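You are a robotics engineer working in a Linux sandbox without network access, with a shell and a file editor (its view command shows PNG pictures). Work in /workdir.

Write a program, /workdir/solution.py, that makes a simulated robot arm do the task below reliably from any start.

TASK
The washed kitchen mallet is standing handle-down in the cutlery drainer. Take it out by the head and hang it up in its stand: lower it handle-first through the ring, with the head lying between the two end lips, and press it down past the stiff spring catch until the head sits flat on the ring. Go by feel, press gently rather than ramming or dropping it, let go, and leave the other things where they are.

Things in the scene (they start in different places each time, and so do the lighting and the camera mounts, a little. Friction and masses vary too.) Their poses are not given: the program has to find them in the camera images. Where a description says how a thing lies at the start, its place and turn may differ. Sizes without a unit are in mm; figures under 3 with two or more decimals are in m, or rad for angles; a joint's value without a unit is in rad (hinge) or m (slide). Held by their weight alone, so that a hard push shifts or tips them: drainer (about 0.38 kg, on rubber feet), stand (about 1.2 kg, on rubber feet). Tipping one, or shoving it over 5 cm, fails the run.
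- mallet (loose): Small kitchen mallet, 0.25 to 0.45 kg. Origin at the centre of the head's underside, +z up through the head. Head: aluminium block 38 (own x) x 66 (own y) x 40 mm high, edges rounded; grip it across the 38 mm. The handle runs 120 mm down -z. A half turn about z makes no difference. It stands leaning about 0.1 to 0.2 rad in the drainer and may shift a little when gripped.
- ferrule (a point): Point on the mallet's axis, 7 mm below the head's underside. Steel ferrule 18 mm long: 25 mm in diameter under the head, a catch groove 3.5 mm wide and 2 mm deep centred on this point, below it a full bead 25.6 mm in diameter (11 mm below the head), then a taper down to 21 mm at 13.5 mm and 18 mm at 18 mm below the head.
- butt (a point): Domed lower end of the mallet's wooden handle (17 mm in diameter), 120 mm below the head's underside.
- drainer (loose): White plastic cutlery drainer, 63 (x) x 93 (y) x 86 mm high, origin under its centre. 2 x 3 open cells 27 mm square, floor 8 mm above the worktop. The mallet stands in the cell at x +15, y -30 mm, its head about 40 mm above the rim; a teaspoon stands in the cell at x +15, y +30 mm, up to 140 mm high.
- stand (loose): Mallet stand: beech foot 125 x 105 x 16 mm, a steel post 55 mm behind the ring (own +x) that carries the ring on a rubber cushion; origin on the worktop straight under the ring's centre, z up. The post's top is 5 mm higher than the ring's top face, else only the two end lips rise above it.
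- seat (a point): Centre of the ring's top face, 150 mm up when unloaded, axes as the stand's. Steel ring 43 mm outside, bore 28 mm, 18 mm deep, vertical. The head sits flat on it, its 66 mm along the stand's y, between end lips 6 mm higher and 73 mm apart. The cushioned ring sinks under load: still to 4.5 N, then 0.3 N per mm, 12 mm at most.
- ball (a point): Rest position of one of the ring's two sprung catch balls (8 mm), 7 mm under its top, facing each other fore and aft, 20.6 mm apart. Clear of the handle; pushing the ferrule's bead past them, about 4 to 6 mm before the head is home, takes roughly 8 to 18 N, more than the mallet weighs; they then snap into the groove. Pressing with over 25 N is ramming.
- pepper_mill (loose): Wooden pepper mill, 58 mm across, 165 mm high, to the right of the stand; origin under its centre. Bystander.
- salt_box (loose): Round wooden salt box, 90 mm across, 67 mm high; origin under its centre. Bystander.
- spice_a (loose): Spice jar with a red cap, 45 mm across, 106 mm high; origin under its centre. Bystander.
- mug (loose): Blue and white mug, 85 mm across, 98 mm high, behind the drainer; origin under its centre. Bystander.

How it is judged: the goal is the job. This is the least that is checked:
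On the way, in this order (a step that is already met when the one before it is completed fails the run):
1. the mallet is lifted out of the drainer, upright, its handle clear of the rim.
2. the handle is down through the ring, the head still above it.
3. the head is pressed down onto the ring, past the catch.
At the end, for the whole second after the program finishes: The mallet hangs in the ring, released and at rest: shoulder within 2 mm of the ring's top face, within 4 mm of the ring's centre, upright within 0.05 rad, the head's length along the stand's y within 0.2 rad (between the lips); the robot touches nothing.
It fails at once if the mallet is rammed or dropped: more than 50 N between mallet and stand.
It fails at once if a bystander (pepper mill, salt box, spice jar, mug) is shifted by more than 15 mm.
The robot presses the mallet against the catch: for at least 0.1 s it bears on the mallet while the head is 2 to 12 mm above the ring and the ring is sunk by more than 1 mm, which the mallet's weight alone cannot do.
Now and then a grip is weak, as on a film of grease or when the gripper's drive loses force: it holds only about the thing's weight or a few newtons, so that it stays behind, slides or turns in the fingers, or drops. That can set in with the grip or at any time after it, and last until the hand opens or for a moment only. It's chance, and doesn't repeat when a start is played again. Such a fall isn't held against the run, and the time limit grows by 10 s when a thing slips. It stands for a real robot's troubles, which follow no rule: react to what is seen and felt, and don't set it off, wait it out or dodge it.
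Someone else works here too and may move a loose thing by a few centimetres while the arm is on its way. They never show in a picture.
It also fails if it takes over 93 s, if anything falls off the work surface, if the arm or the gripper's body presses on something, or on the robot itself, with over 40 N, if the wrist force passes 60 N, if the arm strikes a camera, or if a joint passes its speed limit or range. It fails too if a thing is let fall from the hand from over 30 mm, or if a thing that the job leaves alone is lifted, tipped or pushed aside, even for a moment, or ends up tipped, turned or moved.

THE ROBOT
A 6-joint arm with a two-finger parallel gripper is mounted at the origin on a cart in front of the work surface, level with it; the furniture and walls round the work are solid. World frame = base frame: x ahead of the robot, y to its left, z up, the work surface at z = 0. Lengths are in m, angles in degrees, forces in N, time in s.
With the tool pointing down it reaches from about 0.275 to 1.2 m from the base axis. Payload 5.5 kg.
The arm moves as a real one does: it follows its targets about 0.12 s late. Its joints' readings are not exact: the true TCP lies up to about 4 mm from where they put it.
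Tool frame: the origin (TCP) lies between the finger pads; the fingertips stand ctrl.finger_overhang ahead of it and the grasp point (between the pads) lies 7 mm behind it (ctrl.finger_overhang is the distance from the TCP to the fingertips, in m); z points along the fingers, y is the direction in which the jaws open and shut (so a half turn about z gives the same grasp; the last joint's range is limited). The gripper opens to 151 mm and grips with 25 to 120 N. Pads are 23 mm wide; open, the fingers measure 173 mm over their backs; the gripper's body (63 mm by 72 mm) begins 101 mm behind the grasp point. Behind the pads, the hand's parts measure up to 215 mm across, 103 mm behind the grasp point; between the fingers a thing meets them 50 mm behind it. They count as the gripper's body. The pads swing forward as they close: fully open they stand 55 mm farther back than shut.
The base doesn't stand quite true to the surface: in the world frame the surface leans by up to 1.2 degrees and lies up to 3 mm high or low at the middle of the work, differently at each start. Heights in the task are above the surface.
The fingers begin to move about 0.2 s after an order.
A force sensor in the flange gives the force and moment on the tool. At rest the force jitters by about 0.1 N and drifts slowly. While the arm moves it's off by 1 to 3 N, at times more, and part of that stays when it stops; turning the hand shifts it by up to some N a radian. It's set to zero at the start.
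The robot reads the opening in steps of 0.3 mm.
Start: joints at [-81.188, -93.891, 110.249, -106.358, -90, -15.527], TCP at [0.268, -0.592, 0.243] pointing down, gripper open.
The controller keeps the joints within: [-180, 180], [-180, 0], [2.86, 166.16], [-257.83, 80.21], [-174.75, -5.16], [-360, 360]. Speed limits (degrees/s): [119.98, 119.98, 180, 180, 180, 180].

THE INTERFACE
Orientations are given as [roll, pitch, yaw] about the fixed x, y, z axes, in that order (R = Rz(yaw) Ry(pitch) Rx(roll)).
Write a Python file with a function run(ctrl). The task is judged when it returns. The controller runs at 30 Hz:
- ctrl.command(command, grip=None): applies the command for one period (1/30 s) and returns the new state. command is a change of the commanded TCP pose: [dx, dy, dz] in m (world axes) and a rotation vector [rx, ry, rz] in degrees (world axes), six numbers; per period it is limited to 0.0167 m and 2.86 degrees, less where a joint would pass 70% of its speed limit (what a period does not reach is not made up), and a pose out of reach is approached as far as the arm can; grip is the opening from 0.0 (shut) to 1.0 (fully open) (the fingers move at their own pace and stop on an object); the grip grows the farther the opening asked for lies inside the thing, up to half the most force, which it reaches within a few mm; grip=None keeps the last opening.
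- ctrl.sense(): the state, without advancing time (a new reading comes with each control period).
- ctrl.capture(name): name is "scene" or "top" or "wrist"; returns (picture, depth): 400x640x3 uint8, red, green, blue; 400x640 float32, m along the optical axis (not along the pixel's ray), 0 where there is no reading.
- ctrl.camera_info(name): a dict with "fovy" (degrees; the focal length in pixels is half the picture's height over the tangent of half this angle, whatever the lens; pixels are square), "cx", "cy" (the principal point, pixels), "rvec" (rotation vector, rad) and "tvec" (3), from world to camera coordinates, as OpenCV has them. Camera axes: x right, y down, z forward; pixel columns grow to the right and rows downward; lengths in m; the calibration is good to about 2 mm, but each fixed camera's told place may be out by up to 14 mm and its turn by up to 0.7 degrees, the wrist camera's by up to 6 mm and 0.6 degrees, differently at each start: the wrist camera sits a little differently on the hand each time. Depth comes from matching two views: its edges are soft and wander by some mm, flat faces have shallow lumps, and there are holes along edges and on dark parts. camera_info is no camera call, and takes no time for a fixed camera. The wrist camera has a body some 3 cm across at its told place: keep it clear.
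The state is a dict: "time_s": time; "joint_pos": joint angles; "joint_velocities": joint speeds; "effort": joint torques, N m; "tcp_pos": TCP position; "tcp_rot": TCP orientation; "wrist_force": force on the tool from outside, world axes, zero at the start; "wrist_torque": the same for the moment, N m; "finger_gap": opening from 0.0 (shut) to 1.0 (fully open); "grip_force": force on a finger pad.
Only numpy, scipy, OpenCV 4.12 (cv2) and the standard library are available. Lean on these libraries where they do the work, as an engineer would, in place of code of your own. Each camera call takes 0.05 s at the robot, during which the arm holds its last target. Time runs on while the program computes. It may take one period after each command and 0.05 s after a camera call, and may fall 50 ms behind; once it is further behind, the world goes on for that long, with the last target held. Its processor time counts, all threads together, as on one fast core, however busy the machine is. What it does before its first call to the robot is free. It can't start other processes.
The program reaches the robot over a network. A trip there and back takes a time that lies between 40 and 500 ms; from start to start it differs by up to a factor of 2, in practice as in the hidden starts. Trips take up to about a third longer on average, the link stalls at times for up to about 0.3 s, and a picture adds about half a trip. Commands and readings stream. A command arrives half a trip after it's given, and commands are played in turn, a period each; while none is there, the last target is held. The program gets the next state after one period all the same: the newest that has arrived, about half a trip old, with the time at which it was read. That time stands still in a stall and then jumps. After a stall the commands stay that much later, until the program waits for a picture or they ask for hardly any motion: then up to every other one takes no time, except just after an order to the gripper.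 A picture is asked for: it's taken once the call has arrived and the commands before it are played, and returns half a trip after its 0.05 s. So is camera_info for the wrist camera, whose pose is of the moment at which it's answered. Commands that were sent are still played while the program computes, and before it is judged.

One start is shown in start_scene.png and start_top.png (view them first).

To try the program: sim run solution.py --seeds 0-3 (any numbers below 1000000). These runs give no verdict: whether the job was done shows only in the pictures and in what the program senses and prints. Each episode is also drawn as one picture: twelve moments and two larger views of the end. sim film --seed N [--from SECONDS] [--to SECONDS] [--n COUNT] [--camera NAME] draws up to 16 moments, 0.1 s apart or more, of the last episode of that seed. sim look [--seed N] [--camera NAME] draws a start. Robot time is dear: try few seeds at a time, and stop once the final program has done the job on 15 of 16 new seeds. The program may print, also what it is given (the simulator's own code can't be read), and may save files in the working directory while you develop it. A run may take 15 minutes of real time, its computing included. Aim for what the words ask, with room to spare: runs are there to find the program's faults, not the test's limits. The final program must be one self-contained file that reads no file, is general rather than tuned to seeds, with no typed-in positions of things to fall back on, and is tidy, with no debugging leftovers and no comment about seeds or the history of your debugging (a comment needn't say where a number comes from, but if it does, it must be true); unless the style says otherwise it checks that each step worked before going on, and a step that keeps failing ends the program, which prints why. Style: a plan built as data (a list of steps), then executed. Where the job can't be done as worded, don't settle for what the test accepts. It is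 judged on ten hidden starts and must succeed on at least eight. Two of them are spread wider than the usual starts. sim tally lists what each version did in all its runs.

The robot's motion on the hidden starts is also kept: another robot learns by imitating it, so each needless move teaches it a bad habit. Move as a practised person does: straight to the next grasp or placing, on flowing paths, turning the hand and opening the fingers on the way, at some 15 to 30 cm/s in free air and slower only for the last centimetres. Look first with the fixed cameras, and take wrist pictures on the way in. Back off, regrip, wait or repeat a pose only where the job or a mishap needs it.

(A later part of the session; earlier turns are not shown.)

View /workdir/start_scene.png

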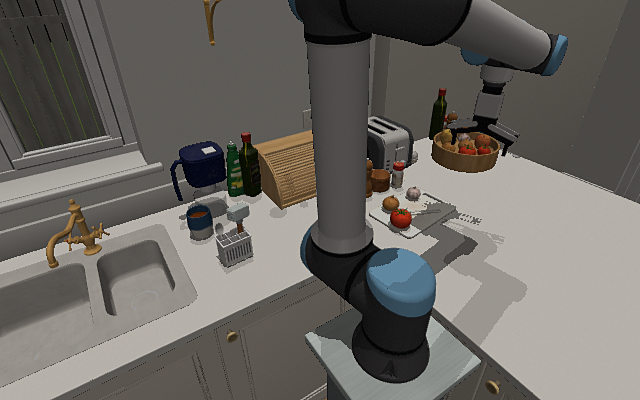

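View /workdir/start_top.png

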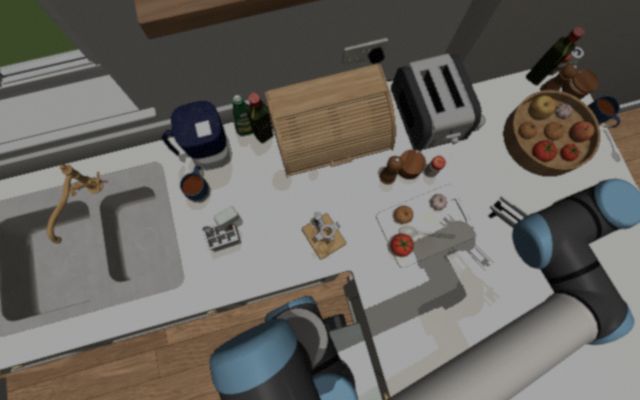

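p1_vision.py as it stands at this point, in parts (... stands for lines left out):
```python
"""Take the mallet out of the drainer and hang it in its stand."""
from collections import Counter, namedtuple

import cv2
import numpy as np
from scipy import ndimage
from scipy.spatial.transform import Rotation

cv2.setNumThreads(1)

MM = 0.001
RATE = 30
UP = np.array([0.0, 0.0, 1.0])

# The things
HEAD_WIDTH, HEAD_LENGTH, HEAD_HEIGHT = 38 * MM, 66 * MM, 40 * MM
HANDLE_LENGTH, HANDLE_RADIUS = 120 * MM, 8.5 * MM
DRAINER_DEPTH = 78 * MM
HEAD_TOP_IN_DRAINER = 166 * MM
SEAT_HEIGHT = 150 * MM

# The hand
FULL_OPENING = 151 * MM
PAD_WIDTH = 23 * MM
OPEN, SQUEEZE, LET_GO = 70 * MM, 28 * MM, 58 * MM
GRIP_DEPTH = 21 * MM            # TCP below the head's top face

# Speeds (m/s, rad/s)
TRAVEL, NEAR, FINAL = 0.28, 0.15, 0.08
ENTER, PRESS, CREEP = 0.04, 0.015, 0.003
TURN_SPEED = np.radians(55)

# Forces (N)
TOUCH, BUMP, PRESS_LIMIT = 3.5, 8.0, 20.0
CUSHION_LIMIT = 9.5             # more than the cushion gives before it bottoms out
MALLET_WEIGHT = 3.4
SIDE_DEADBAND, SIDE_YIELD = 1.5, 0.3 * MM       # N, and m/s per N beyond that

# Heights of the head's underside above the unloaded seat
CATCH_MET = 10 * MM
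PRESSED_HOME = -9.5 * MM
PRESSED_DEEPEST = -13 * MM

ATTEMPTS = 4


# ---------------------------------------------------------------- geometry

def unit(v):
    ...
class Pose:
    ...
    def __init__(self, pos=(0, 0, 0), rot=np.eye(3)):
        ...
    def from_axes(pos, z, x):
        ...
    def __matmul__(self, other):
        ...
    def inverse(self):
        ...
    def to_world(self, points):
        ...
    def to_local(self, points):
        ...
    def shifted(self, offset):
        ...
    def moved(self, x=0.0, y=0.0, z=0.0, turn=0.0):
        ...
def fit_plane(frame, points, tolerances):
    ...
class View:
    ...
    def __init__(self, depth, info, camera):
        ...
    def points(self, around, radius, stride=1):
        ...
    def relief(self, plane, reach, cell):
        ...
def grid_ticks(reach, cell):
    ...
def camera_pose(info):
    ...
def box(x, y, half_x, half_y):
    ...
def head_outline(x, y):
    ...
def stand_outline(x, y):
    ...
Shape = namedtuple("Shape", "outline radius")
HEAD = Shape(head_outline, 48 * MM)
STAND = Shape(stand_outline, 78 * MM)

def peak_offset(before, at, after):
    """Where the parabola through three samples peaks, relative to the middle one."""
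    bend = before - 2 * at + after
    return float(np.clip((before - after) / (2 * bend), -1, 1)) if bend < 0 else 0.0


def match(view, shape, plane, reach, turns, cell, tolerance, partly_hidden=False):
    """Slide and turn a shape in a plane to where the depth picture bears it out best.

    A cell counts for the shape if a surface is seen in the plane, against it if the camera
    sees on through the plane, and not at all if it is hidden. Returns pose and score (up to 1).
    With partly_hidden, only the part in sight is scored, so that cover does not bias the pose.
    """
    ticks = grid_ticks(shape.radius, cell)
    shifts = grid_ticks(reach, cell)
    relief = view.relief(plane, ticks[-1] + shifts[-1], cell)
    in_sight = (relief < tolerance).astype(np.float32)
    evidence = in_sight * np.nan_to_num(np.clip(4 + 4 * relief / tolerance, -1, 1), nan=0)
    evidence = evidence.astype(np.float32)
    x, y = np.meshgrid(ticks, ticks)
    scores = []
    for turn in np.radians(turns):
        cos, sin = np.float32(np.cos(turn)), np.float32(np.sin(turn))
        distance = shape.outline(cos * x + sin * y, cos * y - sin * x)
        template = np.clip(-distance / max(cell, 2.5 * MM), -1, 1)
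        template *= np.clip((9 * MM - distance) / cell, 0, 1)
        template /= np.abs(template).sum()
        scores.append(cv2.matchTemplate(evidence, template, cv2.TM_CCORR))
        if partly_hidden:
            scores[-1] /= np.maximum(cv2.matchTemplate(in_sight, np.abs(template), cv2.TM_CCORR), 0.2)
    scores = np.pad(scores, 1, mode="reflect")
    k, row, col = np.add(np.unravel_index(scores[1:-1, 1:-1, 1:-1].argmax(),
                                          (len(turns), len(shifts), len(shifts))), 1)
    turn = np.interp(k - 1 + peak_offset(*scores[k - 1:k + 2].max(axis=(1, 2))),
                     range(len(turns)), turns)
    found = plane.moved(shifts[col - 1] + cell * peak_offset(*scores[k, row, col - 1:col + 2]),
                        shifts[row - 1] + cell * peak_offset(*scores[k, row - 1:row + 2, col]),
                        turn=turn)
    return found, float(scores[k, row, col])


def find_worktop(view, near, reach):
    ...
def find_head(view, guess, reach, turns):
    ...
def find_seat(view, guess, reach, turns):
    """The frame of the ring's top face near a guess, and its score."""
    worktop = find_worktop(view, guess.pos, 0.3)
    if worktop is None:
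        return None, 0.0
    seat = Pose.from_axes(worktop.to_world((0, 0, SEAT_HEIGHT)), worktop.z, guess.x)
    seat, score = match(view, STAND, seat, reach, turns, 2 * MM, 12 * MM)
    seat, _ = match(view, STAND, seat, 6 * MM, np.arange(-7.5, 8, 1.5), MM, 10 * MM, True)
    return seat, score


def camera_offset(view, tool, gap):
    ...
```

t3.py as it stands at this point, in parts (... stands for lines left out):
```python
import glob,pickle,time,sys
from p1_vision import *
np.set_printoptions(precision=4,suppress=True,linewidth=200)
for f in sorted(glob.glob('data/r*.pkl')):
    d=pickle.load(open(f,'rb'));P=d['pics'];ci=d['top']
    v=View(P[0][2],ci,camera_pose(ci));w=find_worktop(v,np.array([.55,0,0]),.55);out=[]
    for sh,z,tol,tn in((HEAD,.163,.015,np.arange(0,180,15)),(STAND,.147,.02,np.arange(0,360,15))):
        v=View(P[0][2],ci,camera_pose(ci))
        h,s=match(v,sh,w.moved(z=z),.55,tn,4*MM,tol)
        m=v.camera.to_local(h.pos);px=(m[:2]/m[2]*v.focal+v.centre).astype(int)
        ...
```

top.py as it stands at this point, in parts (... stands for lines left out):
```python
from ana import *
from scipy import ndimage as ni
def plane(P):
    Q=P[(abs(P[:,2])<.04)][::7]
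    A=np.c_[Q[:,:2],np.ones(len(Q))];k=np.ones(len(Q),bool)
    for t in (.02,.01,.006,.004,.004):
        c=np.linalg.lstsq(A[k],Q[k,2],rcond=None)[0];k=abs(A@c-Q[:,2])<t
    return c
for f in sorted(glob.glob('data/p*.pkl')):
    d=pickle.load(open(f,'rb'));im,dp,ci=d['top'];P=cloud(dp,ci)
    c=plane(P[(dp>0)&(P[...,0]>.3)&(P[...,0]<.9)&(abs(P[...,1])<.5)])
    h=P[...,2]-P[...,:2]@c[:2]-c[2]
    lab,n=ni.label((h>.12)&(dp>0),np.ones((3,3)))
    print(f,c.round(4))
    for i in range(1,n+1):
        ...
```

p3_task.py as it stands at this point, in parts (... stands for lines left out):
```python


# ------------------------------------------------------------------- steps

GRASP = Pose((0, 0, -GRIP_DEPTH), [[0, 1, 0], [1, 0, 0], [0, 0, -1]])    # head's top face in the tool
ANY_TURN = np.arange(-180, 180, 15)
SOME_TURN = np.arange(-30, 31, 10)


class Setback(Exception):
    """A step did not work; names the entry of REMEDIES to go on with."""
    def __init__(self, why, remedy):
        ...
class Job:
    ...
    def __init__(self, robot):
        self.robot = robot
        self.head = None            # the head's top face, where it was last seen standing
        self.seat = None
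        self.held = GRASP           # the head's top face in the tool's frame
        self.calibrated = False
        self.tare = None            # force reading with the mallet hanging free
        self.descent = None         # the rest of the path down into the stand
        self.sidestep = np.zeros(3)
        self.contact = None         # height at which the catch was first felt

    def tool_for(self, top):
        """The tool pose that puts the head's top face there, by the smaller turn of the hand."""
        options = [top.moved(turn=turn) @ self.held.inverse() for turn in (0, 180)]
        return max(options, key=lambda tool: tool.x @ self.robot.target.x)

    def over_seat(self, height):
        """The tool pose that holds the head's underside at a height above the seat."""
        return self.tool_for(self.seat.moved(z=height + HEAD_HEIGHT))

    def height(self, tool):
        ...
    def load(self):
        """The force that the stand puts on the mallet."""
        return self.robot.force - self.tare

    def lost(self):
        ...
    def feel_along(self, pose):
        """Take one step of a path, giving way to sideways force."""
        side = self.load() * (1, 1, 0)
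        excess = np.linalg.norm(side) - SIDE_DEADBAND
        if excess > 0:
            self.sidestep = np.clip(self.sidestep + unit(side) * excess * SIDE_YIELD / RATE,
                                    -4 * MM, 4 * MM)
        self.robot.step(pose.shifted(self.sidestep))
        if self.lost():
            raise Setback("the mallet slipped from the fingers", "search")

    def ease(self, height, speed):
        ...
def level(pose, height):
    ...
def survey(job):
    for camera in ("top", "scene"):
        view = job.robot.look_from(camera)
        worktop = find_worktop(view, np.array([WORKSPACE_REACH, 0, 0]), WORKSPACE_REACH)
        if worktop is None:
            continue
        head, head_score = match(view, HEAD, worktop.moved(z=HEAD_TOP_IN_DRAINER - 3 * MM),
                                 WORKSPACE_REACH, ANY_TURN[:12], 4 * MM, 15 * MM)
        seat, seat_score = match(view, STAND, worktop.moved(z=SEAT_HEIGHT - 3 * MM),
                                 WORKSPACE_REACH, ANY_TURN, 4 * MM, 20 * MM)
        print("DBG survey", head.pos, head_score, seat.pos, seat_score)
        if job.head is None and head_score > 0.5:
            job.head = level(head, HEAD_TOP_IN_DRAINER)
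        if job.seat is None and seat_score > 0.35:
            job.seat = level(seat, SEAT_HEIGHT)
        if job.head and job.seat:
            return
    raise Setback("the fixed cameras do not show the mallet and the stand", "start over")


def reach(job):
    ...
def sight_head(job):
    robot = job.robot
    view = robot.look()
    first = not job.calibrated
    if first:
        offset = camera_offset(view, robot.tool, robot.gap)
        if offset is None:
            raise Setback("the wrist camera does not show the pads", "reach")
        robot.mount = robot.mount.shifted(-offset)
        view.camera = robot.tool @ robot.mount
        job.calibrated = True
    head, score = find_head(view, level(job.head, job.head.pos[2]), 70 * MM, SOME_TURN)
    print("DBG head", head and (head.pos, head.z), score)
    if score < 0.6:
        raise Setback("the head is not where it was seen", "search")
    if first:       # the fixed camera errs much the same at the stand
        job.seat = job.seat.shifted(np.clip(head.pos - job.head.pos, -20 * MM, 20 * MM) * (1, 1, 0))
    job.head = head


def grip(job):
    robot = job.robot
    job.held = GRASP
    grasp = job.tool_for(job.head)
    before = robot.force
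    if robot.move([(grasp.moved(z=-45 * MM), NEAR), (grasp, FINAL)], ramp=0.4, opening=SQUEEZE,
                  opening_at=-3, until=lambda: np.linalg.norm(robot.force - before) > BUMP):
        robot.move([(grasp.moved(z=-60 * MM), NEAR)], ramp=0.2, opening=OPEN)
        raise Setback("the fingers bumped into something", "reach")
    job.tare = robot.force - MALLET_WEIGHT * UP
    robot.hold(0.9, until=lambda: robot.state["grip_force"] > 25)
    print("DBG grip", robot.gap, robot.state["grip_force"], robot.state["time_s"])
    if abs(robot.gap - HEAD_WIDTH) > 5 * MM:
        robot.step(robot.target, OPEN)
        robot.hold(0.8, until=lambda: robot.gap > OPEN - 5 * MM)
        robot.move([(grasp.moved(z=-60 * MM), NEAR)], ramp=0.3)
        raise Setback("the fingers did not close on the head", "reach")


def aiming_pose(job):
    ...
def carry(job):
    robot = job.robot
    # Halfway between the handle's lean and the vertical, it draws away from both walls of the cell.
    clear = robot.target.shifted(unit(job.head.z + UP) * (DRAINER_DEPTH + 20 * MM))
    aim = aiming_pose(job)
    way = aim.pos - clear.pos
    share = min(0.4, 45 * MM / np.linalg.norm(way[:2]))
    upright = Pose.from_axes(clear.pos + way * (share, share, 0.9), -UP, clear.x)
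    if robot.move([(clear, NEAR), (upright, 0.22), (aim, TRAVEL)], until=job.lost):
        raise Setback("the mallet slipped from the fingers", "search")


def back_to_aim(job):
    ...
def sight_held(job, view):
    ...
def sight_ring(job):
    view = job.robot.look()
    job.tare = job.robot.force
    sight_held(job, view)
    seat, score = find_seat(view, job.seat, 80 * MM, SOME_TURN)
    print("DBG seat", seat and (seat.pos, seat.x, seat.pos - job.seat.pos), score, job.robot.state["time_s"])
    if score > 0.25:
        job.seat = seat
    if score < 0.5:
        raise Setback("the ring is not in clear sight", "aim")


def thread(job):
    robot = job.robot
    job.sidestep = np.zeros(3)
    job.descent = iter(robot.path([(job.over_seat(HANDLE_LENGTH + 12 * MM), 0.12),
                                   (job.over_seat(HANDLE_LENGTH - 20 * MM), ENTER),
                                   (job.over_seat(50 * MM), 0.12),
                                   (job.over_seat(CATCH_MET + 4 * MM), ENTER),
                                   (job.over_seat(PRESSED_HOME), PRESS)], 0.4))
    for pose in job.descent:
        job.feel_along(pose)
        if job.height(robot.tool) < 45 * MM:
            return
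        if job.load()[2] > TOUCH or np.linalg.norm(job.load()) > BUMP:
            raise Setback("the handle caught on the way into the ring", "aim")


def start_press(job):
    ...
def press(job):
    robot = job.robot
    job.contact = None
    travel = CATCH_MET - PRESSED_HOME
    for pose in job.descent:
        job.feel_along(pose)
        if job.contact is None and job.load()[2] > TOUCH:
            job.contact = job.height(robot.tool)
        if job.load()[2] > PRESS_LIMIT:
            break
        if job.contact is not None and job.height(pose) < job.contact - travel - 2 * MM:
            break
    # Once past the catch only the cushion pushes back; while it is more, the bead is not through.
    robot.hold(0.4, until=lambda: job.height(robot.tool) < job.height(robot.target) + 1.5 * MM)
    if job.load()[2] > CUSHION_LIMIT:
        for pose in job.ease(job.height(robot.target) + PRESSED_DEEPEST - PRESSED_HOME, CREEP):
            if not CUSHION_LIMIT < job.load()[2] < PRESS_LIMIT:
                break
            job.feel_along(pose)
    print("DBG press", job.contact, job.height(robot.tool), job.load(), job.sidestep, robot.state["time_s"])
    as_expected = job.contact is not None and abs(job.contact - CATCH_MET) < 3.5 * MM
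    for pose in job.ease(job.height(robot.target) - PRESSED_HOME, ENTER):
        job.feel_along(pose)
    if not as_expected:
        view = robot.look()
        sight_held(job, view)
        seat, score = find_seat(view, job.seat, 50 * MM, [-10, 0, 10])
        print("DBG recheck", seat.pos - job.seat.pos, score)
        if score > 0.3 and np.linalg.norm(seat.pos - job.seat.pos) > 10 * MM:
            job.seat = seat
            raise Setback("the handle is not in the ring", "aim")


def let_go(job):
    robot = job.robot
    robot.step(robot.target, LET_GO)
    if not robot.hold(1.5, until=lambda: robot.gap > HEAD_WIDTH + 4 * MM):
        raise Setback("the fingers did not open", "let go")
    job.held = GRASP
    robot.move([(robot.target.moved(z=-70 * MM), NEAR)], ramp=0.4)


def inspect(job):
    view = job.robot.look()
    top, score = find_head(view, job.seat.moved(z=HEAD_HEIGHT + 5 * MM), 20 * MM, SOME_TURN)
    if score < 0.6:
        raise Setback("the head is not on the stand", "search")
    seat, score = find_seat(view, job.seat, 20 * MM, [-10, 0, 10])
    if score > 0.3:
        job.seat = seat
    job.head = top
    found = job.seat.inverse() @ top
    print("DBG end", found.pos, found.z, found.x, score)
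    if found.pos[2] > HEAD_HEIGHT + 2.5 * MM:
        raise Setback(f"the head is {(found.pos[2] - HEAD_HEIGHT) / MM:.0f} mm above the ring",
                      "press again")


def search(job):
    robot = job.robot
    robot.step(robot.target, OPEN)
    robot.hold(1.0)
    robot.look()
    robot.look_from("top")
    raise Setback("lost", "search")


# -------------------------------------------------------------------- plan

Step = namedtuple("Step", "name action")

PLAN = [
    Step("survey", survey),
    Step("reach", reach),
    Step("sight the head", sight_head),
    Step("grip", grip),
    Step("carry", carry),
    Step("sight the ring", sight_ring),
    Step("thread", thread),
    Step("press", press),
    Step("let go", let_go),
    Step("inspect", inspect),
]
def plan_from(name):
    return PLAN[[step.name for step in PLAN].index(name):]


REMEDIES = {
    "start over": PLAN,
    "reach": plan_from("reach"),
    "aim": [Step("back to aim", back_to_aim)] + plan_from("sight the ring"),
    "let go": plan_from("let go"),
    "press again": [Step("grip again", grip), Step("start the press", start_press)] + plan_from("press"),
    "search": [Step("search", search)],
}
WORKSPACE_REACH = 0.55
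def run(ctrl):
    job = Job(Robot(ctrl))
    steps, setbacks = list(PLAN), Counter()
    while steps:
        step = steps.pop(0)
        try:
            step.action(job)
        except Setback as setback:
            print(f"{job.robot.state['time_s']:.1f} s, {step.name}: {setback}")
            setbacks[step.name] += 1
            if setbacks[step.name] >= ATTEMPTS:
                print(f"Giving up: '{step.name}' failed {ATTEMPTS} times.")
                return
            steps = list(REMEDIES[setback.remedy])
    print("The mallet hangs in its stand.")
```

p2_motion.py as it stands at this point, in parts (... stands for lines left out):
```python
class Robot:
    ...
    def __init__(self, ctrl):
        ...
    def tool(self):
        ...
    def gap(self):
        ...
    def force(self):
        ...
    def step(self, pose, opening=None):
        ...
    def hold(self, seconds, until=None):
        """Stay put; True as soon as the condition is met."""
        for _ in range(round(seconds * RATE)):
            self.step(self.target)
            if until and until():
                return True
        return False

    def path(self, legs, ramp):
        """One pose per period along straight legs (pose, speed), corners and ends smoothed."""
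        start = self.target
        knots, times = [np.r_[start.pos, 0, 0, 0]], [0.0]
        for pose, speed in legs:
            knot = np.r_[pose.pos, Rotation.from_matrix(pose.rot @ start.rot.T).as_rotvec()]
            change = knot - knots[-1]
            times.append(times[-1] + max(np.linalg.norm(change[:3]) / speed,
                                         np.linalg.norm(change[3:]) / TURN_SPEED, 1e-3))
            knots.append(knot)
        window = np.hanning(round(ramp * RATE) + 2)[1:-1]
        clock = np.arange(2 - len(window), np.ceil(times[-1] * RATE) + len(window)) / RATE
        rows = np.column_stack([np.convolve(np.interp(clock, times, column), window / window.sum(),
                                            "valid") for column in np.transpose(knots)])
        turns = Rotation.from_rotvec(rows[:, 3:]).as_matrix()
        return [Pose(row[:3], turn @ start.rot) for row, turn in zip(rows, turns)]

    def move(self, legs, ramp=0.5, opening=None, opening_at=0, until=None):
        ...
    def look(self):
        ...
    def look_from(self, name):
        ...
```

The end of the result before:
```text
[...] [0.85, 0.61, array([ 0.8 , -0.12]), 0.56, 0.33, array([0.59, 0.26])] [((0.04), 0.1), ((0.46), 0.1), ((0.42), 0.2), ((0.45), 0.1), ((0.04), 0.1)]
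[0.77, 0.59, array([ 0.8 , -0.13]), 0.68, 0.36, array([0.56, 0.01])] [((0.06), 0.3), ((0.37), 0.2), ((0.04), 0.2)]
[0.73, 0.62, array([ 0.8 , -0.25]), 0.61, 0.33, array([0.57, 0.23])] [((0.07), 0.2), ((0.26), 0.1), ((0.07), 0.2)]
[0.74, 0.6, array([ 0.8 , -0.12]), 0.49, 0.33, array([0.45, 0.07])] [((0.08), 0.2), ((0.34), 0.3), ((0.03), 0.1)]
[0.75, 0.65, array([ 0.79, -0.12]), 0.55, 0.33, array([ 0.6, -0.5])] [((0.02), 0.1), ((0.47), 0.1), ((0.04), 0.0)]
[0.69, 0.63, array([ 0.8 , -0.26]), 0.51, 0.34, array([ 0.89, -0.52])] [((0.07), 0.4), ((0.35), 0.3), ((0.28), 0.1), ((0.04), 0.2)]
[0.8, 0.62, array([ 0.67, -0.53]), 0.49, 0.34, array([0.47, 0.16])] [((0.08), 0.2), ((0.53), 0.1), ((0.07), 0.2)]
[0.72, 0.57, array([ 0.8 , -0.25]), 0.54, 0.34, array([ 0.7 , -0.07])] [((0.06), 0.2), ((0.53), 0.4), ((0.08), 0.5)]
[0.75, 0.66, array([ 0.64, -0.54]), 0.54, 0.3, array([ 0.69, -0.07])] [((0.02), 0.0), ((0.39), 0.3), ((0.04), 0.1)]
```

```bash
cd /workdir; python3 - <<'E'
s=open('p1_vision.py').read()
a=s.index("def match(");b=s.index("    scores = np.pad(")
s=s[:a]+'''def match(view, shape, plane, reach, turns, cell, tolerance, cover="neutral"):
    """Slide and turn a shape in a plane to where the depth picture bears it out best.

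    A cell is solid if a surface is seen in the plane and empty if the camera sees on through it.
    Cells covered by something higher are "neutral", count "against" a place, or are "excused":
    only the part in sight is scored, so that cover does not bias the pose.
    Returns the pose and its score (1 at best).
    """
    ticks = grid_ticks(shape.radius, cell)
    shifts = grid_ticks(reach, cell)
    relief = view.relief(plane, ticks[-1] + shifts[-1], cell)
    in_sight = (relief < tolerance).astype(np.float32)
    covered = (relief >= tolerance).astype(np.float32)
    solid = in_sight * np.nan_to_num(np.clip(4 + 4 * relief / tolerance, -1, 1)).astype(np.float32)
    x, y = np.meshgrid(ticks, ticks)
    scores = []
    for turn in np.radians(turns):
        cos, sin = np.float32(np.cos(turn)), np.float32(np.sin(turn))
        distance = shape.outline(cos * x + sin * y, cos * y - sin * x)
        template = np.clip(-distance / max(cell, 2.5 * MM), -1, 1)
        template *= np.clip((max(9 * MM, 4 * cell) - distance) / cell, 0, 1)
        template /= np.abs(template).sum()
        score = cv2.matchTemplate(solid, template, cv2.TM_CCORR)
        if cover == "against":
            score -= cv2.matchTemplate(covered, np.abs(template), cv2.TM_CCORR)
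        elif cover == "excused":
            score /= np.maximum(cv2.matchTemplate(in_sight, np.abs(template), cv2.TM_CCORR), 0.2)
        scores.append(score)
'''+s[b:]
s=s.replace("10 * MM, True)",'10 * MM, "excused")').replace("48 * MM)","52 * MM)").replace("78 * MM)\n\n\ndef peak","84 * MM)\n\n\ndef peak")
open('p1_vision.py','w').write(s)
E
cat > t3.py <<'E'
import glob,pickle,time,sys
from p1_vision import *
np.set_printoptions(precision=2,suppress=True,linewidth=200)
D=[pickle.load(open(f,'rb')) for f in sorted(glob.glob('data/r*.pkl'))]
S=[pickle.load(open(f,'rb'))['scene'] for f in sorted(glob.glob('data/p*.pkl'))]
for name,L in (('top',[(d['pics'][0][2],d['top']) for d in D]),('scene',[s[1:] for s in S])):
 for sh,z,tol,tn,cv in ((HEAD,.163,.015,180,'against'),(HEAD,.163,.02,180,'against'),(STAND,.147,.02,360,'against'),(STAND,.147,.02,360,'neutral'),(STAND,.147,.03,360,'against'),(STAND,.147,.04,360,'against')):
  A=[];t=time.process_time()
  for dp,ci in L:
        v=View(dp,ci,camera_pose(ci));w=find_worktop(v,np.array([.55,0,0]),.55)
        h,s=match(v,sh,w.moved(z=z),.55,np.arange(0,tn,15),4*MM,tol,cv)
        m=v.camera.to_local(h.pos);px=(m[:2]/m[2]*v.focal+v.centre).astype(int)
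        v.depth[px[1]-22:px[1]+22,px[0]-22:px[0]+22]=np.nan
        h2,s2=match(v,sh,w.moved(z=z),.55,np.arange(0,tn,15),4*MM,tol,cv);A.append((s,s2))
  A=np.array(A);print(name,tn,z,tol,cv,(time.process_time()-t)/len(L)/2,'\n',A.T)
E
OMP_NUM_THREADS=1 python3 t3.py
```

```text
top 180 0.163 0.015 against 0.050833378875 
 [[0.76 0.84 0.86 0.86 0.81 0.8  0.8  0.82 0.7  0.87 0.76 0.79]
 [0.53 0.58 0.54 0.51 0.53 0.57 0.53 0.56 0.52 0.6  0.47 0.59]]
top 180 0.163 0.02 against 0.04823593016666666 
 [[0.77 0.84 0.85 0.85 0.8  0.8  0.8  0.83 0.7  0.88 0.76 0.79]
 [0.64 0.64 0.61 0.61 0.61 0.65 0.64 0.65 0.59 0.65 0.56 0.69]]
top 360 0.147 0.02 against 0.14658800633333333 
 [[0.69 0.71 0.81 0.73 0.82 0.77 0.69 0.73 0.71 0.67 0.72 0.72]
 [0.6  0.6  0.6  0.6  0.6  0.61 0.6  0.59 0.6  0.62 0.59 0.61]]
top 360 0.147 0.02 neutral 0.09513844333333332 
 [[0.69 0.71 0.81 0.73 0.82 0.77 0.69 0.73 0.71 0.67 0.72 0.72]
 [0.6  0.6  0.6  0.6  0.6  0.61 0.6  0.59 0.6  0.62 0.59 0.61]]
top 360 0.147 0.03 against 0.15174794491666663 
 [[0.74 0.72 0.83 0.75 0.84 0.79 0.71 0.76 0.72 0.68 0.72 0.73]
 [0.6  0.6  0.6  0.6  0.6  0.61 0.6  0.59 0.6  0.62 0.59 0.61]]
top 360 0.147 0.04 against 0.1387311889166667 
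 [[0.75 0.73 0.84 0.75 0.84 0.78 0.71 0.76 0.72 0.68 0.71 0.74]
 [0.6  0.6  0.6  0.6  0.6  0.61 0.6  0.59 0.62 0.62 0.59 0.61]]
scene 180 0.163 0.015 against 0.04150455199999999 
 [[0.6  0.57 0.62 0.66 0.67 0.58]
 [0.49 0.44 0.45 0.46 0.44 0.45]]
scene 180 0.163 0.02 against 0.0419891571666667 
 [[0.55 0.51 0.55 0.57 0.59 0.53]
 [0.5  0.46 0.48 0.46 0.45 0.49]]
scene 360 0.147 0.02 against 0.1302253505833333 
 [[0.61 0.61 0.62 0.61 0.63 0.62]
 [0.61 0.61 0.6  0.6  0.59 0.59]]
scene 360 0.147 0.02 neutral 0.08176129091666666 
 [[0.61 0.61 0.62 0.61 0.63 0.62]
 [0.61 0.61 0.6  0.6  0.59 0.59]]
scene 360 0.147 0.03 against 0.13517279216666692 
 [[0.62 0.61 0.62 0.61 0.63 0.62]
 [0.61 0.61 0.6  0.6  0.6  0.6 ]]
scene 360 0.147 0.04 against 0.14234533700000007 
 [[0.61 0.61 0.6  0.61 0.63 0.61]
 [0.6  0.61 0.6  0.6  0.62 0.6 ]]
```

```bash
cd /workdir; python3 - <<'E'
s=open('p1_vision.py').read()
s=s.replace('''        template /= np.abs(template).sum()
''','''        if cover == "against":      # weighted so that bare worktop scores nothing
            template[template < 0] *= template[template > 0].sum() / -template[template < 0].sum()
        template /= np.abs(template).sum()
''')
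open('p1_vision.py','w').write(s)
E
sed -i "s/(HEAD,.163,.02,180,'against')/(HEAD,.163,.012,180,'against')/; s/(STAND,.147,.02,360,'neutral')/(STAND,.143,.02,360,'against')/" t3.py; OMP_NUM_THREADS=1 python3 t3.py
```

```text
top 180 0.163 0.015 against 0.04415161070833332 
 [[0.78 0.83 0.85 0.87 0.82 0.8  0.79 0.83 0.73 0.87 0.77 0.79]
 [0.44 0.47 0.54 0.45 0.46 0.46 0.46 0.53 0.47 0.5  0.43 0.5 ]]
top 180 0.163 0.012 against 0.042126105000000004 
 [[0.78 0.83 0.84 0.87 0.82 0.79 0.78 0.79 0.73 0.85 0.77 0.79]
 [0.41 0.42 0.51 0.43 0.44 0.45 0.43 0.51 0.4  0.43 0.4  0.44]]
top 360 0.147 0.02 against 0.13373946108333332 
 [[0.56 0.58 0.69 0.65 0.73 0.7  0.55 0.58 0.57 0.57 0.62 0.58]
 [0.36 0.39 0.35 0.39 0.38 0.38 0.37 0.4  0.33 0.34 0.4  0.4 ]]
top 360 0.143 0.02 against 0.13272243283333338 
 [[0.6  0.6  0.73 0.68 0.76 0.72 0.59 0.63 0.59 0.6  0.61 0.63]
 [0.37 0.39 0.36 0.37 0.4  0.38 0.35 0.38 0.33 0.34 0.4  0.37]]
top 360 0.147 0.03 against 0.13596010416666662 
 [[0.67 0.62 0.76 0.73 0.79 0.77 0.62 0.68 0.63 0.63 0.65 0.66]
 [0.36 0.38 0.41 0.43 0.42 0.41 0.4  0.37 0.39 0.41 0.39 0.38]]
top 360 0.147 0.04 against 0.13443408845833335 
 [[0.71 0.67 0.81 0.75 0.82 0.77 0.64 0.71 0.66 0.66 0.67 0.71]
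 [0.37 0.39 0.42 0.42 0.42 0.41 0.4  0.37 0.39 0.42 0.4  0.38]]
scene 180 0.163 0.015 against 0.042019279750000006 
 [[0.66 0.62 0.68 0.7  0.71 0.64]
 [0.53 0.47 0.52 0.49 0.47 0.51]]
scene 180 0.163 0.012 against 0.040339613916666885 
 [[0.68 0.65 0.72 0.72 0.7  0.66]
 [0.49 0.47 0.53 0.48 0.45 0.48]]
scene 360 0.147 0.02 against 0.13777067116666686 
 [[0.42 0.36 0.4  0.38 0.41 0.41]
 [0.39 0.34 0.35 0.33 0.35 0.29]]
scene 360 0.143 0.02 against 0.1386950627500001 
 [[0.41 0.36 0.38 0.39 0.42 0.4 ]
 [0.34 0.35 0.36 0.37 0.35 0.3 ]]
scene 360 0.147 0.03 against 0.1459274138333333 
 [[0.43 0.39 0.45 0.43 0.45 0.43]
 [0.4  0.37 0.33 0.32 0.36 0.32]]
scene 360 0.147 0.04 against 0.13544043099999983 
 [[0.42 0.39 0.44 0.42 0.46 0.42]
 [0.41 0.33 0.34 0.34 0.33 0.36]]
```

```bash
cd /workdir; python3 - <<'E'
s=open('p1_vision.py').read()
s=s.replace('''HANDLE_LENGTH, HANDLE_RADIUS = 120 * MM, 8.5 * MM''','HANDLE_LENGTH = 120 * MM')
s=s.replace('''# The hand
''','''# The robot
WORK_RADIUS = 0.55              # half the side of the square searched in front of the base
''')
s=s.replace('''CATCH_MET = 10 * MM
PRESSED_HOME = -9.5 * MM
PRESSED_DEEPEST = -13 * MM
''','''CATCH_MET = 9.5 * MM            # the ferrule's taper meets the balls
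PRESSED_HOME = -9.5 * MM        # the bead is through, the cushion not yet at its end
PRESS_RESERVE = 3.5 * MM
''')
s=s.replace('''MALLET_WEIGHT = 3.4
''','''PULL_LIMIT = 10.0               # less than the stand weighs
MALLET_WEIGHT = 3.4
FIRM_GRIP = 20.0
''')
s=s.replace("import numpy as np\nfrom scipy import ndimage\n","import numpy as np\n")
open('p1_vision.py','w').write(s)
E
cat > p3_task.py <<'E'


# ------------------------------------------------------------------- steps

GRASP = Pose((0, 0, -GRIP_DEPTH), [[0, 1, 0], [1, 0, 0], [0, 0, -1]])   # head's top in the tool
HALF_TURN = np.arange(-90, 90, 15)
FULL_TURN = np.arange(-180, 180, 15)
SLIGHT_TURN = np.arange(-10, 11, 10)


class Setback(Exception):
    """A step did not work. The remedy names the plan in REMEDIES to go on with, if there is one."""

    def __init__(self, why, remedy=None):
        super().__init__(why)
        self.remedy = remedy


class Job:
    """The robot and what is known so far."""

    def __init__(self, robot):
        self.robot = robot
        self.head = None                # the head's top face, where it was last seen standing
        self.seat = None                # the ring's top face, unloaded
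        self.held = GRASP               # the head's top face in the tool's frame
        self.calibrated = False         # the wrist camera, against the pads
        self.sighted = False            # the head, by the wrist camera
        self.tare = None                # force reading with the mallet hanging free
        self.descent = None             # the rest of the path down into the stand
        self.sidestep = np.zeros(3)     # how far the hand has given way beside that path
        self.pressed = False            # the hand has borne on the catch

    def tool_for(self, top):
        """The tool pose that puts the head's top face there, by the smaller turn of the hand."""
        options = [top.moved(turn=turn) @ self.held.inverse() for turn in (0, 180)]
        return max(options, key=lambda tool: tool.x @ self.robot.target.x)

    def over_seat(self, height):
        """The tool pose that holds the head's underside at a height above the seat."""
        return self.tool_for(self.seat.moved(z=height + HEAD_HEIGHT))

    def aiming_pose(self):
        """Above the ring and short of it, so that the camera sees the ring past the head."""
        return self.over_seat(HANDLE_LENGTH + 35 * MM).moved(x=-38 * MM)

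    def height(self, tool):
        """The height of the head's underside above the seat, with the tool at a pose."""
        return self.seat.to_local((tool @ self.held).pos)[2] - HEAD_HEIGHT

    def load(self):
        """The force that the stand puts on the mallet."""
        return self.robot.force - self.tare

    def lost(self):
        return self.robot.gap < HEAD_WIDTH - 6 * MM

    def along_ring(self, rise, speed):
        """A path along the ring's axis from where the hand is."""
        self.sidestep = np.zeros(3)
        return self.robot.path([(self.robot.target.shifted(self.seat.z * rise), speed)], 0.3)

    def feel_along(self, pose):
        """Take one step of a path in the ring, giving way to sideways force."""
        side = self.load() * (1, 1, 0)
        excess = np.linalg.norm(side) - SIDE_DEADBAND
        if excess > 0:
            self.sidestep = np.clip(self.sidestep + unit(side) * excess * SIDE_YIELD / RATE,
                                    -4 * MM, 4 * MM)
        self.robot.step(pose.shifted(self.sidestep))
        if self.lost():
            raise Setback("the mallet slipped from the fingers over the ring", "let go")

    def measure_held(self, view):
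        """See how the head lies between the pads, which leave it two shifts and one turn."""
        tool = self.robot.tool
        points = view.points(tool.pos, 45 * MM)
        between = np.all(np.abs(tool.to_local(points)[:, :2]) < (22 * MM, 10 * MM), axis=1)
        face = fit_plane(tool @ self.held, points[between], np.array([35, 8, 3]) * MM)
        top, score = find_head(view, face, 16 * MM, [0]) if face else (None, 0.0)
        if score < 0.4:
            return False
        held = tool.inverse() @ top
        print("DBG held", held.pos, held.z, score)
        self.held = Pose.from_axes(held.pos * (1, 0, 1), held.z * (1, 0, 1), GRASP.x)
        return True


def level(pose, height):
    return Pose.from_axes((pose.pos[0], pose.pos[1], height), UP, pose.x)


def survey(job):
    """Find the head and the ring roughly, with the fixed cameras."""
    for camera in ("top", "scene"):
        view = job.robot.look_from(camera)
        worktop = find_worktop(view, np.array([WORK_RADIUS, 0, 0]), WORK_RADIUS)
        if worktop is None:
            continue
        # From afar, soft depth edges make narrow things look a little lower than they are.
        head, head_score = match(view, HEAD, worktop.moved(z=HEAD_TOP_IN_DRAINER - 3 * MM),
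                                 WORK_RADIUS, HALF_TURN, 4 * MM, 12 * MM, "against")
        seat, seat_score = match(view, STAND, worktop.moved(z=SEAT_HEIGHT - 5 * MM),
                                 WORK_RADIUS, FULL_TURN, 4 * MM, 30 * MM, "against")
        print("DBG survey", head.pos, head_score, seat.pos, seat_score)
        if job.head is None and head_score > 0.57:
            job.head = level(head, HEAD_TOP_IN_DRAINER)
        if job.seat is None and seat_score > 0.48:
            job.seat = level(seat, SEAT_HEIGHT)
        if job.head and job.seat:
            return
    raise Setback("the fixed cameras do not show both the mallet and the stand", "survey")


def reach(job):
    job.held = GRASP
    hover = job.tool_for(level(job.head, job.head.pos[2] + 85 * MM))
    job.robot.move([(hover, TRAVEL)], ramp=0.6, opening=OPEN)


def sight_head(job):
    robot = job.robot
    view = robot.look()
    if not job.calibrated:
        offset = camera_offset(view, robot.tool, robot.gap)
        if offset is None:
            raise Setback("the wrist camera does not show the pads", "reach")
        robot.mount = robot.mount.shifted(-offset)
        view.camera = robot.tool @ robot.mount
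        job.calibrated = True
    head, score = find_head(view, level(job.head, job.head.pos[2]), 80 * MM, HALF_TURN)
    print("DBG head", head and (head.pos, head.z), score)
    if score < 0.65 or head.z[2] < 0.9:
        if job.sighted:
            raise Setback("the mallet is no longer standing in the drainer; "
                          "this program cannot pick it up once it has fallen over")
        job.head = None
        raise Setback("the head is not where the fixed camera saw it", "survey")
    if not job.sighted:         # the fixed camera errs much the same at the stand
        error = np.clip(head.pos - job.head.pos, -20 * MM, 20 * MM)
        job.seat = job.seat.shifted(error * (1, 1, 0))
    job.head, job.sighted = head, True


def grip(job, remedy):
    """Come down along the mallet's own axis and close across the head."""
    robot = job.robot
    job.held = GRASP
    grasp = job.tool_for(job.head)
    free = robot.force
    if robot.move([(grasp.moved(z=-45 * MM), NEAR), (grasp, FINAL)], ramp=0.4, opening=SQUEEZE,
                  opening_at=-3, until=lambda: np.linalg.norm(robot.force - free) > BUMP):
        robot.move([(grasp.moved(z=-55 * MM), NEAR)], ramp=0.2, opening=OPEN)
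        raise Setback("the fingers bumped into something", remedy)
    job.tare = robot.force - MALLET_WEIGHT * UP
    firm = robot.hold(1.3, until=lambda: robot.state["grip_force"] > FIRM_GRIP
                      and robot.gap < HEAD_WIDTH + 3 * MM)
    print("DBG grip", robot.gap, robot.state["grip_force"], robot.state["time_s"])
    if not firm or job.lost():
        robot.open_fingers(OPEN)
        robot.move([(grasp.moved(z=-55 * MM), NEAR)], ramp=0.3)
        raise Setback("the fingers have no firm hold of the head", remedy)


def carry(job):
    """Draw the mallet out, bring it upright and take it to the stand, in one sweep."""
    robot = job.robot
    # Halfway between its lean and the vertical, the handle draws away from both walls of the cell.
    clear = robot.target.shifted(unit(job.head.z + UP) * (DRAINER_DEPTH + 20 * MM))
    aim = job.aiming_pose()
    way = aim.pos - clear.pos
    share = 45 * MM / max(np.linalg.norm(way[:2]), 110 * MM)
    upright = Pose.from_axes(clear.pos + way * (share, share, 0.9), -UP, clear.x)
    if robot.move([(clear, NEAR), (upright, LIFT), (aim, TRAVEL)], until=job.lost):
        raise Setback("the mallet slipped from the fingers", "reach")


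def back_to_aim(job):
    robot = job.robot
    aim = job.aiming_pose()
    above = robot.target.shifted(UP * max(aim.pos[2] - robot.target.pos[2], 0))
    if robot.move([(above, FINAL), (aim, NEAR)], ramp=0.3, until=job.lost):
        raise Setback("the mallet slipped from the fingers", "let go")


def sight_ring(job):
    """Measure ring and head in one picture, so that the camera's errors cancel."""
    view = job.robot.look()
    job.tare = job.robot.force
    if job.lost():
        raise Setback("the mallet slipped from the fingers", "reach")
    if not job.measure_held(view):
        raise Setback("the head cannot be made out between the fingers", "aim")
    seat, score = find_seat(view, job.seat, 80 * MM, FULL_TURN)
    print("DBG seat", seat and (seat.pos, seat.x, seat.pos - job.seat.pos), score, job.robot.state["time_s"])
    if score > 0.3:
        job.seat = seat
    if score < 0.55:
        raise Setback("the ring is not in clear sight", "aim")


def thread(job):
    """Lower the handle through the ring, slowly where the butt enters and where the ferrule nears."""
    robot = job.robot
    job.sidestep = np.zeros(3)
    job.descent = iter(robot.path([(job.over_seat(HANDLE_LENGTH + 12 * MM), NEAR),
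                                   (job.over_seat(HANDLE_LENGTH - 20 * MM), ENTER),
                                   (job.over_seat(50 * MM), THREAD),
                                   (job.over_seat(CATCH_MET + 4 * MM), ENTER),
                                   (job.over_seat(PRESSED_HOME), PRESS)], 0.4))
    felt = 0
    for pose in job.descent:
        job.feel_along(pose)
        if job.height(robot.tool) < 45 * MM:
            return
        felt = felt + 1 if job.load()[2] > TOUCH or np.linalg.norm(job.load()) > BUMP else 0
        if felt >= 2:
            raise Setback("the handle caught on the way into the ring", "aim")


def lift_off_catch(job):
    """Raise the ferrule until it hangs free above the catch, and set out to press from there."""
    robot = job.robot
    start = job.height(robot.target)
    for pose in job.along_ring(max(CATCH_MET + 3 * MM - start, 0), PRESS):
        job.feel_along(pose)
        if job.load()[2] < -PULL_LIMIT:
            for pose_back in job.along_ring(start - job.height(robot.target), PRESS):
                job.feel_along(pose_back)
            job.pressed = True
            raise Setback("the catch holds too firmly to be set again; it stays as it fell", "let go")
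    job.descent = iter(job.along_ring(PRESSED_HOME - job.height(robot.target), PRESS))


def press(job):
    """Press the bead through the catch, then ease up until the ring is unloaded."""
    robot = job.robot
    contact = None
    for pose in job.descent:
        job.feel_along(pose)
        if contact is None and job.load()[2] > TOUCH:
            contact = job.height(robot.tool)
        # Meeting the catch early means that the head has slid down, so the stroke ends early too.
        if job.load()[2] > PRESS_LIMIT or (
                contact is not None and job.height(pose) < contact - CATCH_MET + PRESSED_HOME):
            break
    robot.hold(0.5, until=lambda: job.height(robot.tool) < job.height(robot.target) + 1.2 * MM)
    # Past the catch only the cushion pushes back; while the force is more, the bead is not through.
    for pose in job.along_ring(-PRESS_RESERVE, CREEP):
        if not CUSHION_LIMIT < job.load()[2] < PRESS_LIMIT:
            break
        job.feel_along(pose)
    print("DBG press", contact, job.height(robot.tool), job.load(), robot.state["time_s"])
    felt_right = (contact is not None and abs(contact - CATCH_MET) < 5 * MM
                  and job.load()[2] > CUSHION_START + 1 and job.load()[2] < CUSHION_LIMIT)
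    job.pressed = contact is not None
    for pose in job.along_ring(-PRESSED_HOME, ENTER):
        job.feel_along(pose)
    if not felt_right:
        view = robot.look()
        job.measure_held(view)
        seat, score = find_seat(view, job.seat, 50 * MM, SLIGHT_TURN)
        print("DBG recheck", seat.pos - job.seat.pos, score)
        if score > 0.3 and np.linalg.norm(seat.pos - job.seat.pos) > 12 * MM:
            job.seat, job.pressed = seat, False
            raise Setback("the handle is not in the ring", "aim")


def let_go(job):
    robot = job.robot
    if not robot.open_fingers(LET_GO):
        raise Setback("the fingers did not open", "let go")
    job.held = GRASP
    rise = 75 * MM - job.height(robot.target)
    robot.move([(robot.target.shifted(job.seat.z * rise), NEAR)], ramp=0.4)


def inspect(job):
    view = job.robot.look()
    top, score = find_head(view, job.seat.moved(z=HEAD_HEIGHT + 6 * MM), 20 * MM, HALF_TURN)
    if score < 0.65:
        raise Setback("the mallet is not in the stand; "
                      "this program cannot pick it up once it has fallen over")
    seat, score = find_seat(view, job.seat, 20 * MM, SLIGHT_TURN)
    if score > 0.3:
        job.seat = seat
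    job.head = top
    hanging = job.seat.inverse() @ top
    print("DBG end", hanging.pos, hanging.z, hanging.x, score)
    proud = hanging.pos[2] - HEAD_HEIGHT
    if proud > 2.5 * MM:
        raise Setback(f"the head is still {proud / MM:.0f} mm above the ring", "press again")
    if not job.pressed:
        raise Setback("the mallet fell into the catch instead of being pressed", "press again")


def square_up(job):
    """Turn the head to lie between the lips, and set out to press from there."""
    robot = job.robot
    height = job.height(robot.target)
    goal = job.over_seat(height)
    robot.move([(Pose(robot.target.pos, goal.rot), FINAL)], ramp=0.2)
    job.descent = iter(job.along_ring(PRESSED_HOME - height, PRESS))


# -------------------------------------------------------------------- plan

Step = namedtuple("Step", "name action")

PLAN = [
    Step("survey", survey),
    Step("reach", reach),
    Step("sight the head", sight_head),
    Step("grip", partial(grip, remedy="reach")),
    Step("carry", carry),
    Step("sight the ring", sight_ring),
    Step("thread", thread),
    Step("press", press),
    Step("let go", let_go),
    Step("inspect", inspect),
]


def plan_from(name):
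    return PLAN[[step.name for step in PLAN].index(name):]


REMEDIES = {
    "survey": PLAN,
    "reach": plan_from("reach"),
    "aim": [Step("back to aim", back_to_aim)] + plan_from("sight the ring"),
    "let go": plan_from("let go"),
    "inspect": plan_from("inspect"),
    "press again": [Step("grip again", partial(grip, remedy="inspect")),
                    Step("lift off the catch", lift_off_catch)] + plan_from("press"),
}


def run(ctrl):
    job = Job(Robot(ctrl))
    steps, setbacks = list(PLAN), Counter()
    while steps:
        step = steps.pop(0)
        try:
            step.action(job)
        except Setback as setback:
            print(f"{job.robot.state['time_s']:.1f} s, {step.name}: {setback}")
            setbacks[step.name] += 1
            if setback.remedy is None or setbacks[step.name] >= ATTEMPTS:
                print(f"Stopped: the step '{step.name}' cannot be completed.")
                return
            steps = list(REMEDIES[setback.remedy])
    print("The mallet hangs in its stand.")
E
python3 - <<'E'
s=open('p3_task.py').read()
a=s.index("def square_up");b=s.index("# ----",a);s=s[:a]+s[b:]
s=s.replace('''    job.descent = iter(job.along_ring(PRESSED_HOME - job.height(robot.target), PRESS))
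''','''    square = Pose(robot.target.pos, job.over_seat(0).rot)
    job.sidestep = np.zeros(3)
    job.descent = iter(robot.path([(square, PRESS), (square.shifted(
        job.seat.z * (PRESSED_HOME - job.height(square))), PRESS)], 0.3))
''').replace('''"""Raise the ferrule until it hangs free above the catch, and set out to press from there."""''','''"""Raise the ferrule clear of the catch, and set out to square the head and press from there."""''')
s=s.replace("and job.load()[2] > CUSHION_START + 1 and job.load()[2] < CUSHION_LIMIT)","and CUSHION_SUNK < job.load()[2] < CUSHION_LIMIT)")
open('p3_task.py','w').write(s)
s=open('p1_vision.py').read()
s=s.replace("from collections import Counter, namedtuple\n","from collections import Counter, namedtuple\nfrom functools import partial\n")
s=s.replace("TRAVEL, NEAR, FINAL = 0.28, 0.15, 0.08","TRAVEL, LIFT, NEAR, THREAD, FINAL = 0.28, 0.22, 0.15, 0.12, 0.08")
s=s.replace("CUSHION_LIMIT = 9.5 ","CUSHION_SUNK = 5.5              # the ring has given way by some mm\nCUSHION_LIMIT = 9.5 ")
open('p1_vision.py','w').write(s)
s=open('p2_motion.py').read()
s=s.replace('''    def path(self''','''    def open_fingers(self, opening):
        """True once they are clear of the head."""
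        self.step(self.target, opening)
        return self.hold(1.5, until=lambda: self.gap > HEAD_WIDTH + 6 * MM)

    def path(self''')
open('p2_motion.py','w').write(s)
E
cat > inject.py <<'E'


_run0 = run
def run(ctrl):
    mode = MODE
    st = dict(on=False, done=False, held=False, top=False, z0=None, last=None, n=0)
    class W:
        finger_overhang = ctrl.finger_overhang
        sense = staticmethod(ctrl.sense); capture = staticmethod(ctrl.capture); camera_info = staticmethod(ctrl.camera_info)
        def command(self, c, grip=None):
            s = ctrl.sense(); z = s['tcp_pos'][2]
            if grip is not None: st['last'] = grip
            if s['grip_force'] > 20 and not st['held']: st['held'] = True; st['z0'] = z
            if st['held'] and z > 0.3: st['top'] = True
            go = {'behind': st['held'] and z > (st['z0'] or 0) + 0.002, 'ring': st['top'] and z < 0.262,
                  'press': st['top'] and z < 0.19, 'slide': st['held'] and z > 0.27}.get(mode, False)
            if go and not st['done']:
                st['done'] = True; st['on'] = True; grip = 0.0392 / 0.151; print('INJECT', mode, s['time_s'])
            elif st['on']:
                st['n'] += 1
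                if grip is not None: st['on'] = False
                elif st['n'] == {'behind': 12, 'ring': 10, 'slide': 2}.get(mode): grip = st['last']; st['on'] = False
            return ctrl.command(c, grip)
    if mode == 'miss':
        i = [s.name for s in PLAN].index('sight the ring')
        def bad(job):
            sight_ring(job); job.seat = job.seat.moved(x=-0.010, y=0.014)
        PLAN[i] = Step('sight the ring', bad)
    _run0(W())
E
mk(){ (cat p1_vision.py p2_motion.py p3_task.py; sed "s/MODE/'$1'/" inject.py; cat logwrap.py) > dev_$1.py; }
i=12; for m in behind ring press slide miss; do mk $m; echo "== $m"; sim run dev_$m.py --seeds $i; i=$((i+1)); done
```

```text
== behind
seed 12: ran (21.1 s, 0.22 s of it while the program computed)
  peaks (forces smoothed over 0.04 s; joint_speed as a share of its limit): {'wrist_N': 8.56, 'joint_speed': 0.35}
  printed:
    DBG survey [0.4486 0.1479 0.1528] 0.8488903045654297 [ 0.5482 -0.1627  0.1374] 0.7084543704986572
    DBG head (array([0.4535, 0.1413, 0.1644]), array([ 0.1058, -0.1523,  0.9827])) 0.9104888439178467
    DBG grip 0.03644827586206897 48.00895929336548 5.9333
    INJECT behind 6.3667
    7.2 s, carry: the mallet slipped from the fingers
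    DBG head (array([0.454 , 0.1406, 0.164 ]), array([ 0.0998, -0.1615,  0.9818])) 0.9025256037712097
    DBG grip 0.03609781167108753 60.65789580345154 10.2417
    DBG held [ 0.003  -0.     -0.0184] [ 0.0071  0.0005 -1.    ] 0.7448908090591431
    DBG seat (array([ 0.5515, -0.1671,  0.1534]), array([ 0.9318, -0.3625,  0.0164]), array([-0.0016,  0.0022,  0.0034])) 0.7922189831733704 13.0417
    DBG press 0.00881366911822544 -0.00830840884720705 [-3.4567  0.0252  7.3589] 17.4333
    DBG end [0.0011 0.0019 0.0404] [-0.0009  0.0074  1.    ] [ 0.9999 -0.0162  0.0011] 0.44959568977355957
    The mallet hangs in its stand.
    data/r221770229.pkl
seed 12 drawn, picture: /workdir/pics/film_23_12.png
1 run
== ring
seed 13: ran (19.9 s, 0.21 s of it while the program computed)
  peaks (forces smoothed over 0.04 s; joint_speed as a share of its limit): {'wrist_N': 11.32, 'joint_speed': 0.27}; upsets: ['stand was moved 32 mm at 2.7 s']
  printed:
    DBG survey [0.6231 0.0812 0.174 ] 0.7954209446907043 [ 0.5899 -0.0294  0.1552] 0.8211570978164673
    DBG head (array([0.6157, 0.0733, 0.1676]), array([ 0.1422, -0.1342,  0.9807])) 0.9064552783966064
    DBG grip 0.03609781167108753 62.02086159566534 5.6917
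    DBG held [ 0.0018  0.0002 -0.0202] [ 0.0054  0.0153 -0.9999] 0.7322019338607788
    DBG seat (array([ 0.5608, -0.0629,  0.1531]), array([ 0.9531, -0.3018, -0.0217]), array([-0.0217, -0.0256,  0.0031])) 0.8640910983085632 7.8333
    INJECT ring 9.6667
    10.1 s, thread: the handle caught on the way into the ring
    10.4 s, back to aim: the mallet slipped from the fingers
    DBG end [0.0018 0.0018 0.0397] [ 0.0065 -0.0036  1.    ] [ 1.     -0.0028 -0.0065] 0.4637051820755005
    11.8 s, inspect: the mallet fell into the catch instead of being pressed
    DBG grip 0.03714920424403183 20.069864988327026 13.2667
    DBG press 0.008293689555904406 -0.00843625688986712 [-0.7609  0.5423  7.3193] 16.3417
    DBG end [0.0006 0.0011 0.0398] [-0.003  -0.0007  1.    ] [0.9999 0.0163 0.003 ] 0.4512481391429901
    The mallet hangs in its stand.
    data/r221856012.pkl
seed 13 drawn, picture: /workdir/pics/film_24_13.png
1 run
== press
seed 14: ran (24.22 s, 0.2 s of it while the program computed)
  peaks (forces smoothed over 0.04 s; joint_speed as a share of its limit): {'wrist_N': 10.17, 'joint_speed': 0.36}
  printed:
    DBG survey [0.4511 0.2605 0.1587] 0.822972297668457 [ 0.5219 -0.0787  0.1439] 0.7759466171264648
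    DBG head (array([0.4605, 0.2461, 0.1592]), array([ 0.1707, -0.0999,  0.9802])) 0.9162451028823853
    DBG grip 0.03609781167108753 60.884236600900294 6.2833
    DBG held [ 0.0011 -0.0001 -0.021 ] [ 0.0026  0.0024 -1.    ] 0.738310694694519
    DBG seat (array([ 0.5254, -0.0911,  0.1463]), array([0.9846, 0.1748, 0.0088]), array([-0.0059,  0.002 , -0.0037])) 0.7851095199584961 9.1
    INJECT press 11.775
    DBG press 0.011091276088966637 -0.0070425532204970165 [-1.6177 -0.1829  4.4913] 13.4083
    DBG held [-0.0112  0.0012 -0.0283] [-0.29   -0.0098 -0.957 ] 0.677525520324707
    DBG recheck [-0.0006 -0.0018  0.0008] 0.43970656394958496
    DBG end [0.001  0.0145 0.0476] [0.0013 0.291  0.9567] [ 0.9999 -0.0152  0.0033] 0.5077158808708191
    16.0 s, inspect: the head is still 8 mm above the ring
    DBG grip 0.03644827586206897 49.782652258872986 17.8
    DBG press 0.011468752679227805 -0.006934987330940015 [ 0.9873 -6.6157  7.8725] 20.5917
    DBG end [0.0008 0.0021 0.0412] [-0.0041 -0.0051  1.    ] [0.9999 0.015  0.0042] 0.483001708984375
    The mallet hangs in its stand.
    data/r221932111.pkl
seed 14 drawn, picture: /workdir/pics/film_25_14.png
1 run
== slide
seed 15: ran (17.41 s, 0.19 s of it while the program computed)
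  peaks (forces smoothed over 0.04 s; joint_speed as a share of its limit): {'wrist_N': 6.79, 'joint_speed': 0.33}
  printed:
    DBG survey [0.4942 0.1748 0.1622] 0.8339047431945801 [ 0.5157 -0.1672  0.1376] 0.7267561554908752
    DBG head (array([0.4966, 0.1719, 0.1699]), array([ 0.1486, -0.1282,  0.9806])) 0.9152242541313171
    DBG grip 0.03644827586206897 47.00778543949127 6.1083
    INJECT slide 7.6583
    DBG held [ 0.0028 -0.     -0.0037] [ 0.009   0.0065 -0.9999] 0.7472144365310669
    DBG seat (array([ 0.5161, -0.1737,  0.1489]), array([ 0.8964, -0.4433, -0.0025]), array([-0.002 , -0.0036, -0.0011])) 0.8290804028511047 9.1417
    DBG press 0.00800518461853758 -0.008465211966582571 [-1.9237  0.8665  7.2412] 13.725
    DBG end [0.0007 0.0024 0.0401] [-0.0021 -0.002   1.    ] [ 1.     -0.005   0.0021] 0.48614802956581116
    The mallet hangs in its stand.
    data/r221990143.pkl
seed 15 drawn, picture: /workdir/pics/film_26_15.png
1 run
== miss
seed 16: ran (17.95 s, 0.27 s of it while the program computed)
  peaks (forces smoothed over 0.04 s; joint_speed as a share of its limit): {'wrist_N': 28.78, 'joint_speed': 0.29}; upsets: ['stand was moved 20 mm at 2.3 s']
  printed:
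    DBG survey [0.5345 0.0332 0.1673] 0.7391506433486938 [ 0.5095 -0.1218  0.1521] 0.6737549304962158
    DBG head (array([0.5487, 0.0429, 0.1676]), array([ 0.1456, -0.1598,  0.9764])) 0.918982207775116
    DBG grip 0.03644827586206897 46.9500732421875 5.3083
    DBG held [ 0.0024 -0.0002 -0.0206] [ 0.0012  0.0089 -1.    ] 0.7381064891815186
    DBG seat (array([ 0.538 , -0.1124,  0.1539]), array([ 0.9719, -0.2352, -0.0089]), array([ 0.0144, -0.0003,  0.0039])) 0.8048948049545288 7.3833
    8.5 s, thread: the handle caught on the way into the ring
    DBG held [ 0.0016 -0.0002 -0.0207] [-0.001   0.0061 -1.    ] 0.7526904344558716
    DBG seat (array([ 0.5392, -0.1101,  0.1538]), array([ 0.9727, -0.2319, -0.0083]), array([ 0.0076, -0.0136, -0.0001])) 0.877018928527832 10.075
    DBG press 0.012760380466122136 -0.005697700082142626 [-0.8624 -2.6995  8.7566] 14.4417
    DBG end [0.0001 0.0025 0.0403] [-0.002  -0.0004  1.    ] [ 0.9996 -0.0278  0.002 ] 0.47902947664260864
    The mallet hangs in its stand.
    data/r222054783.pkl
seed 16 drawn, picture: /workdir/pics/film_27_16.png
1 run
```

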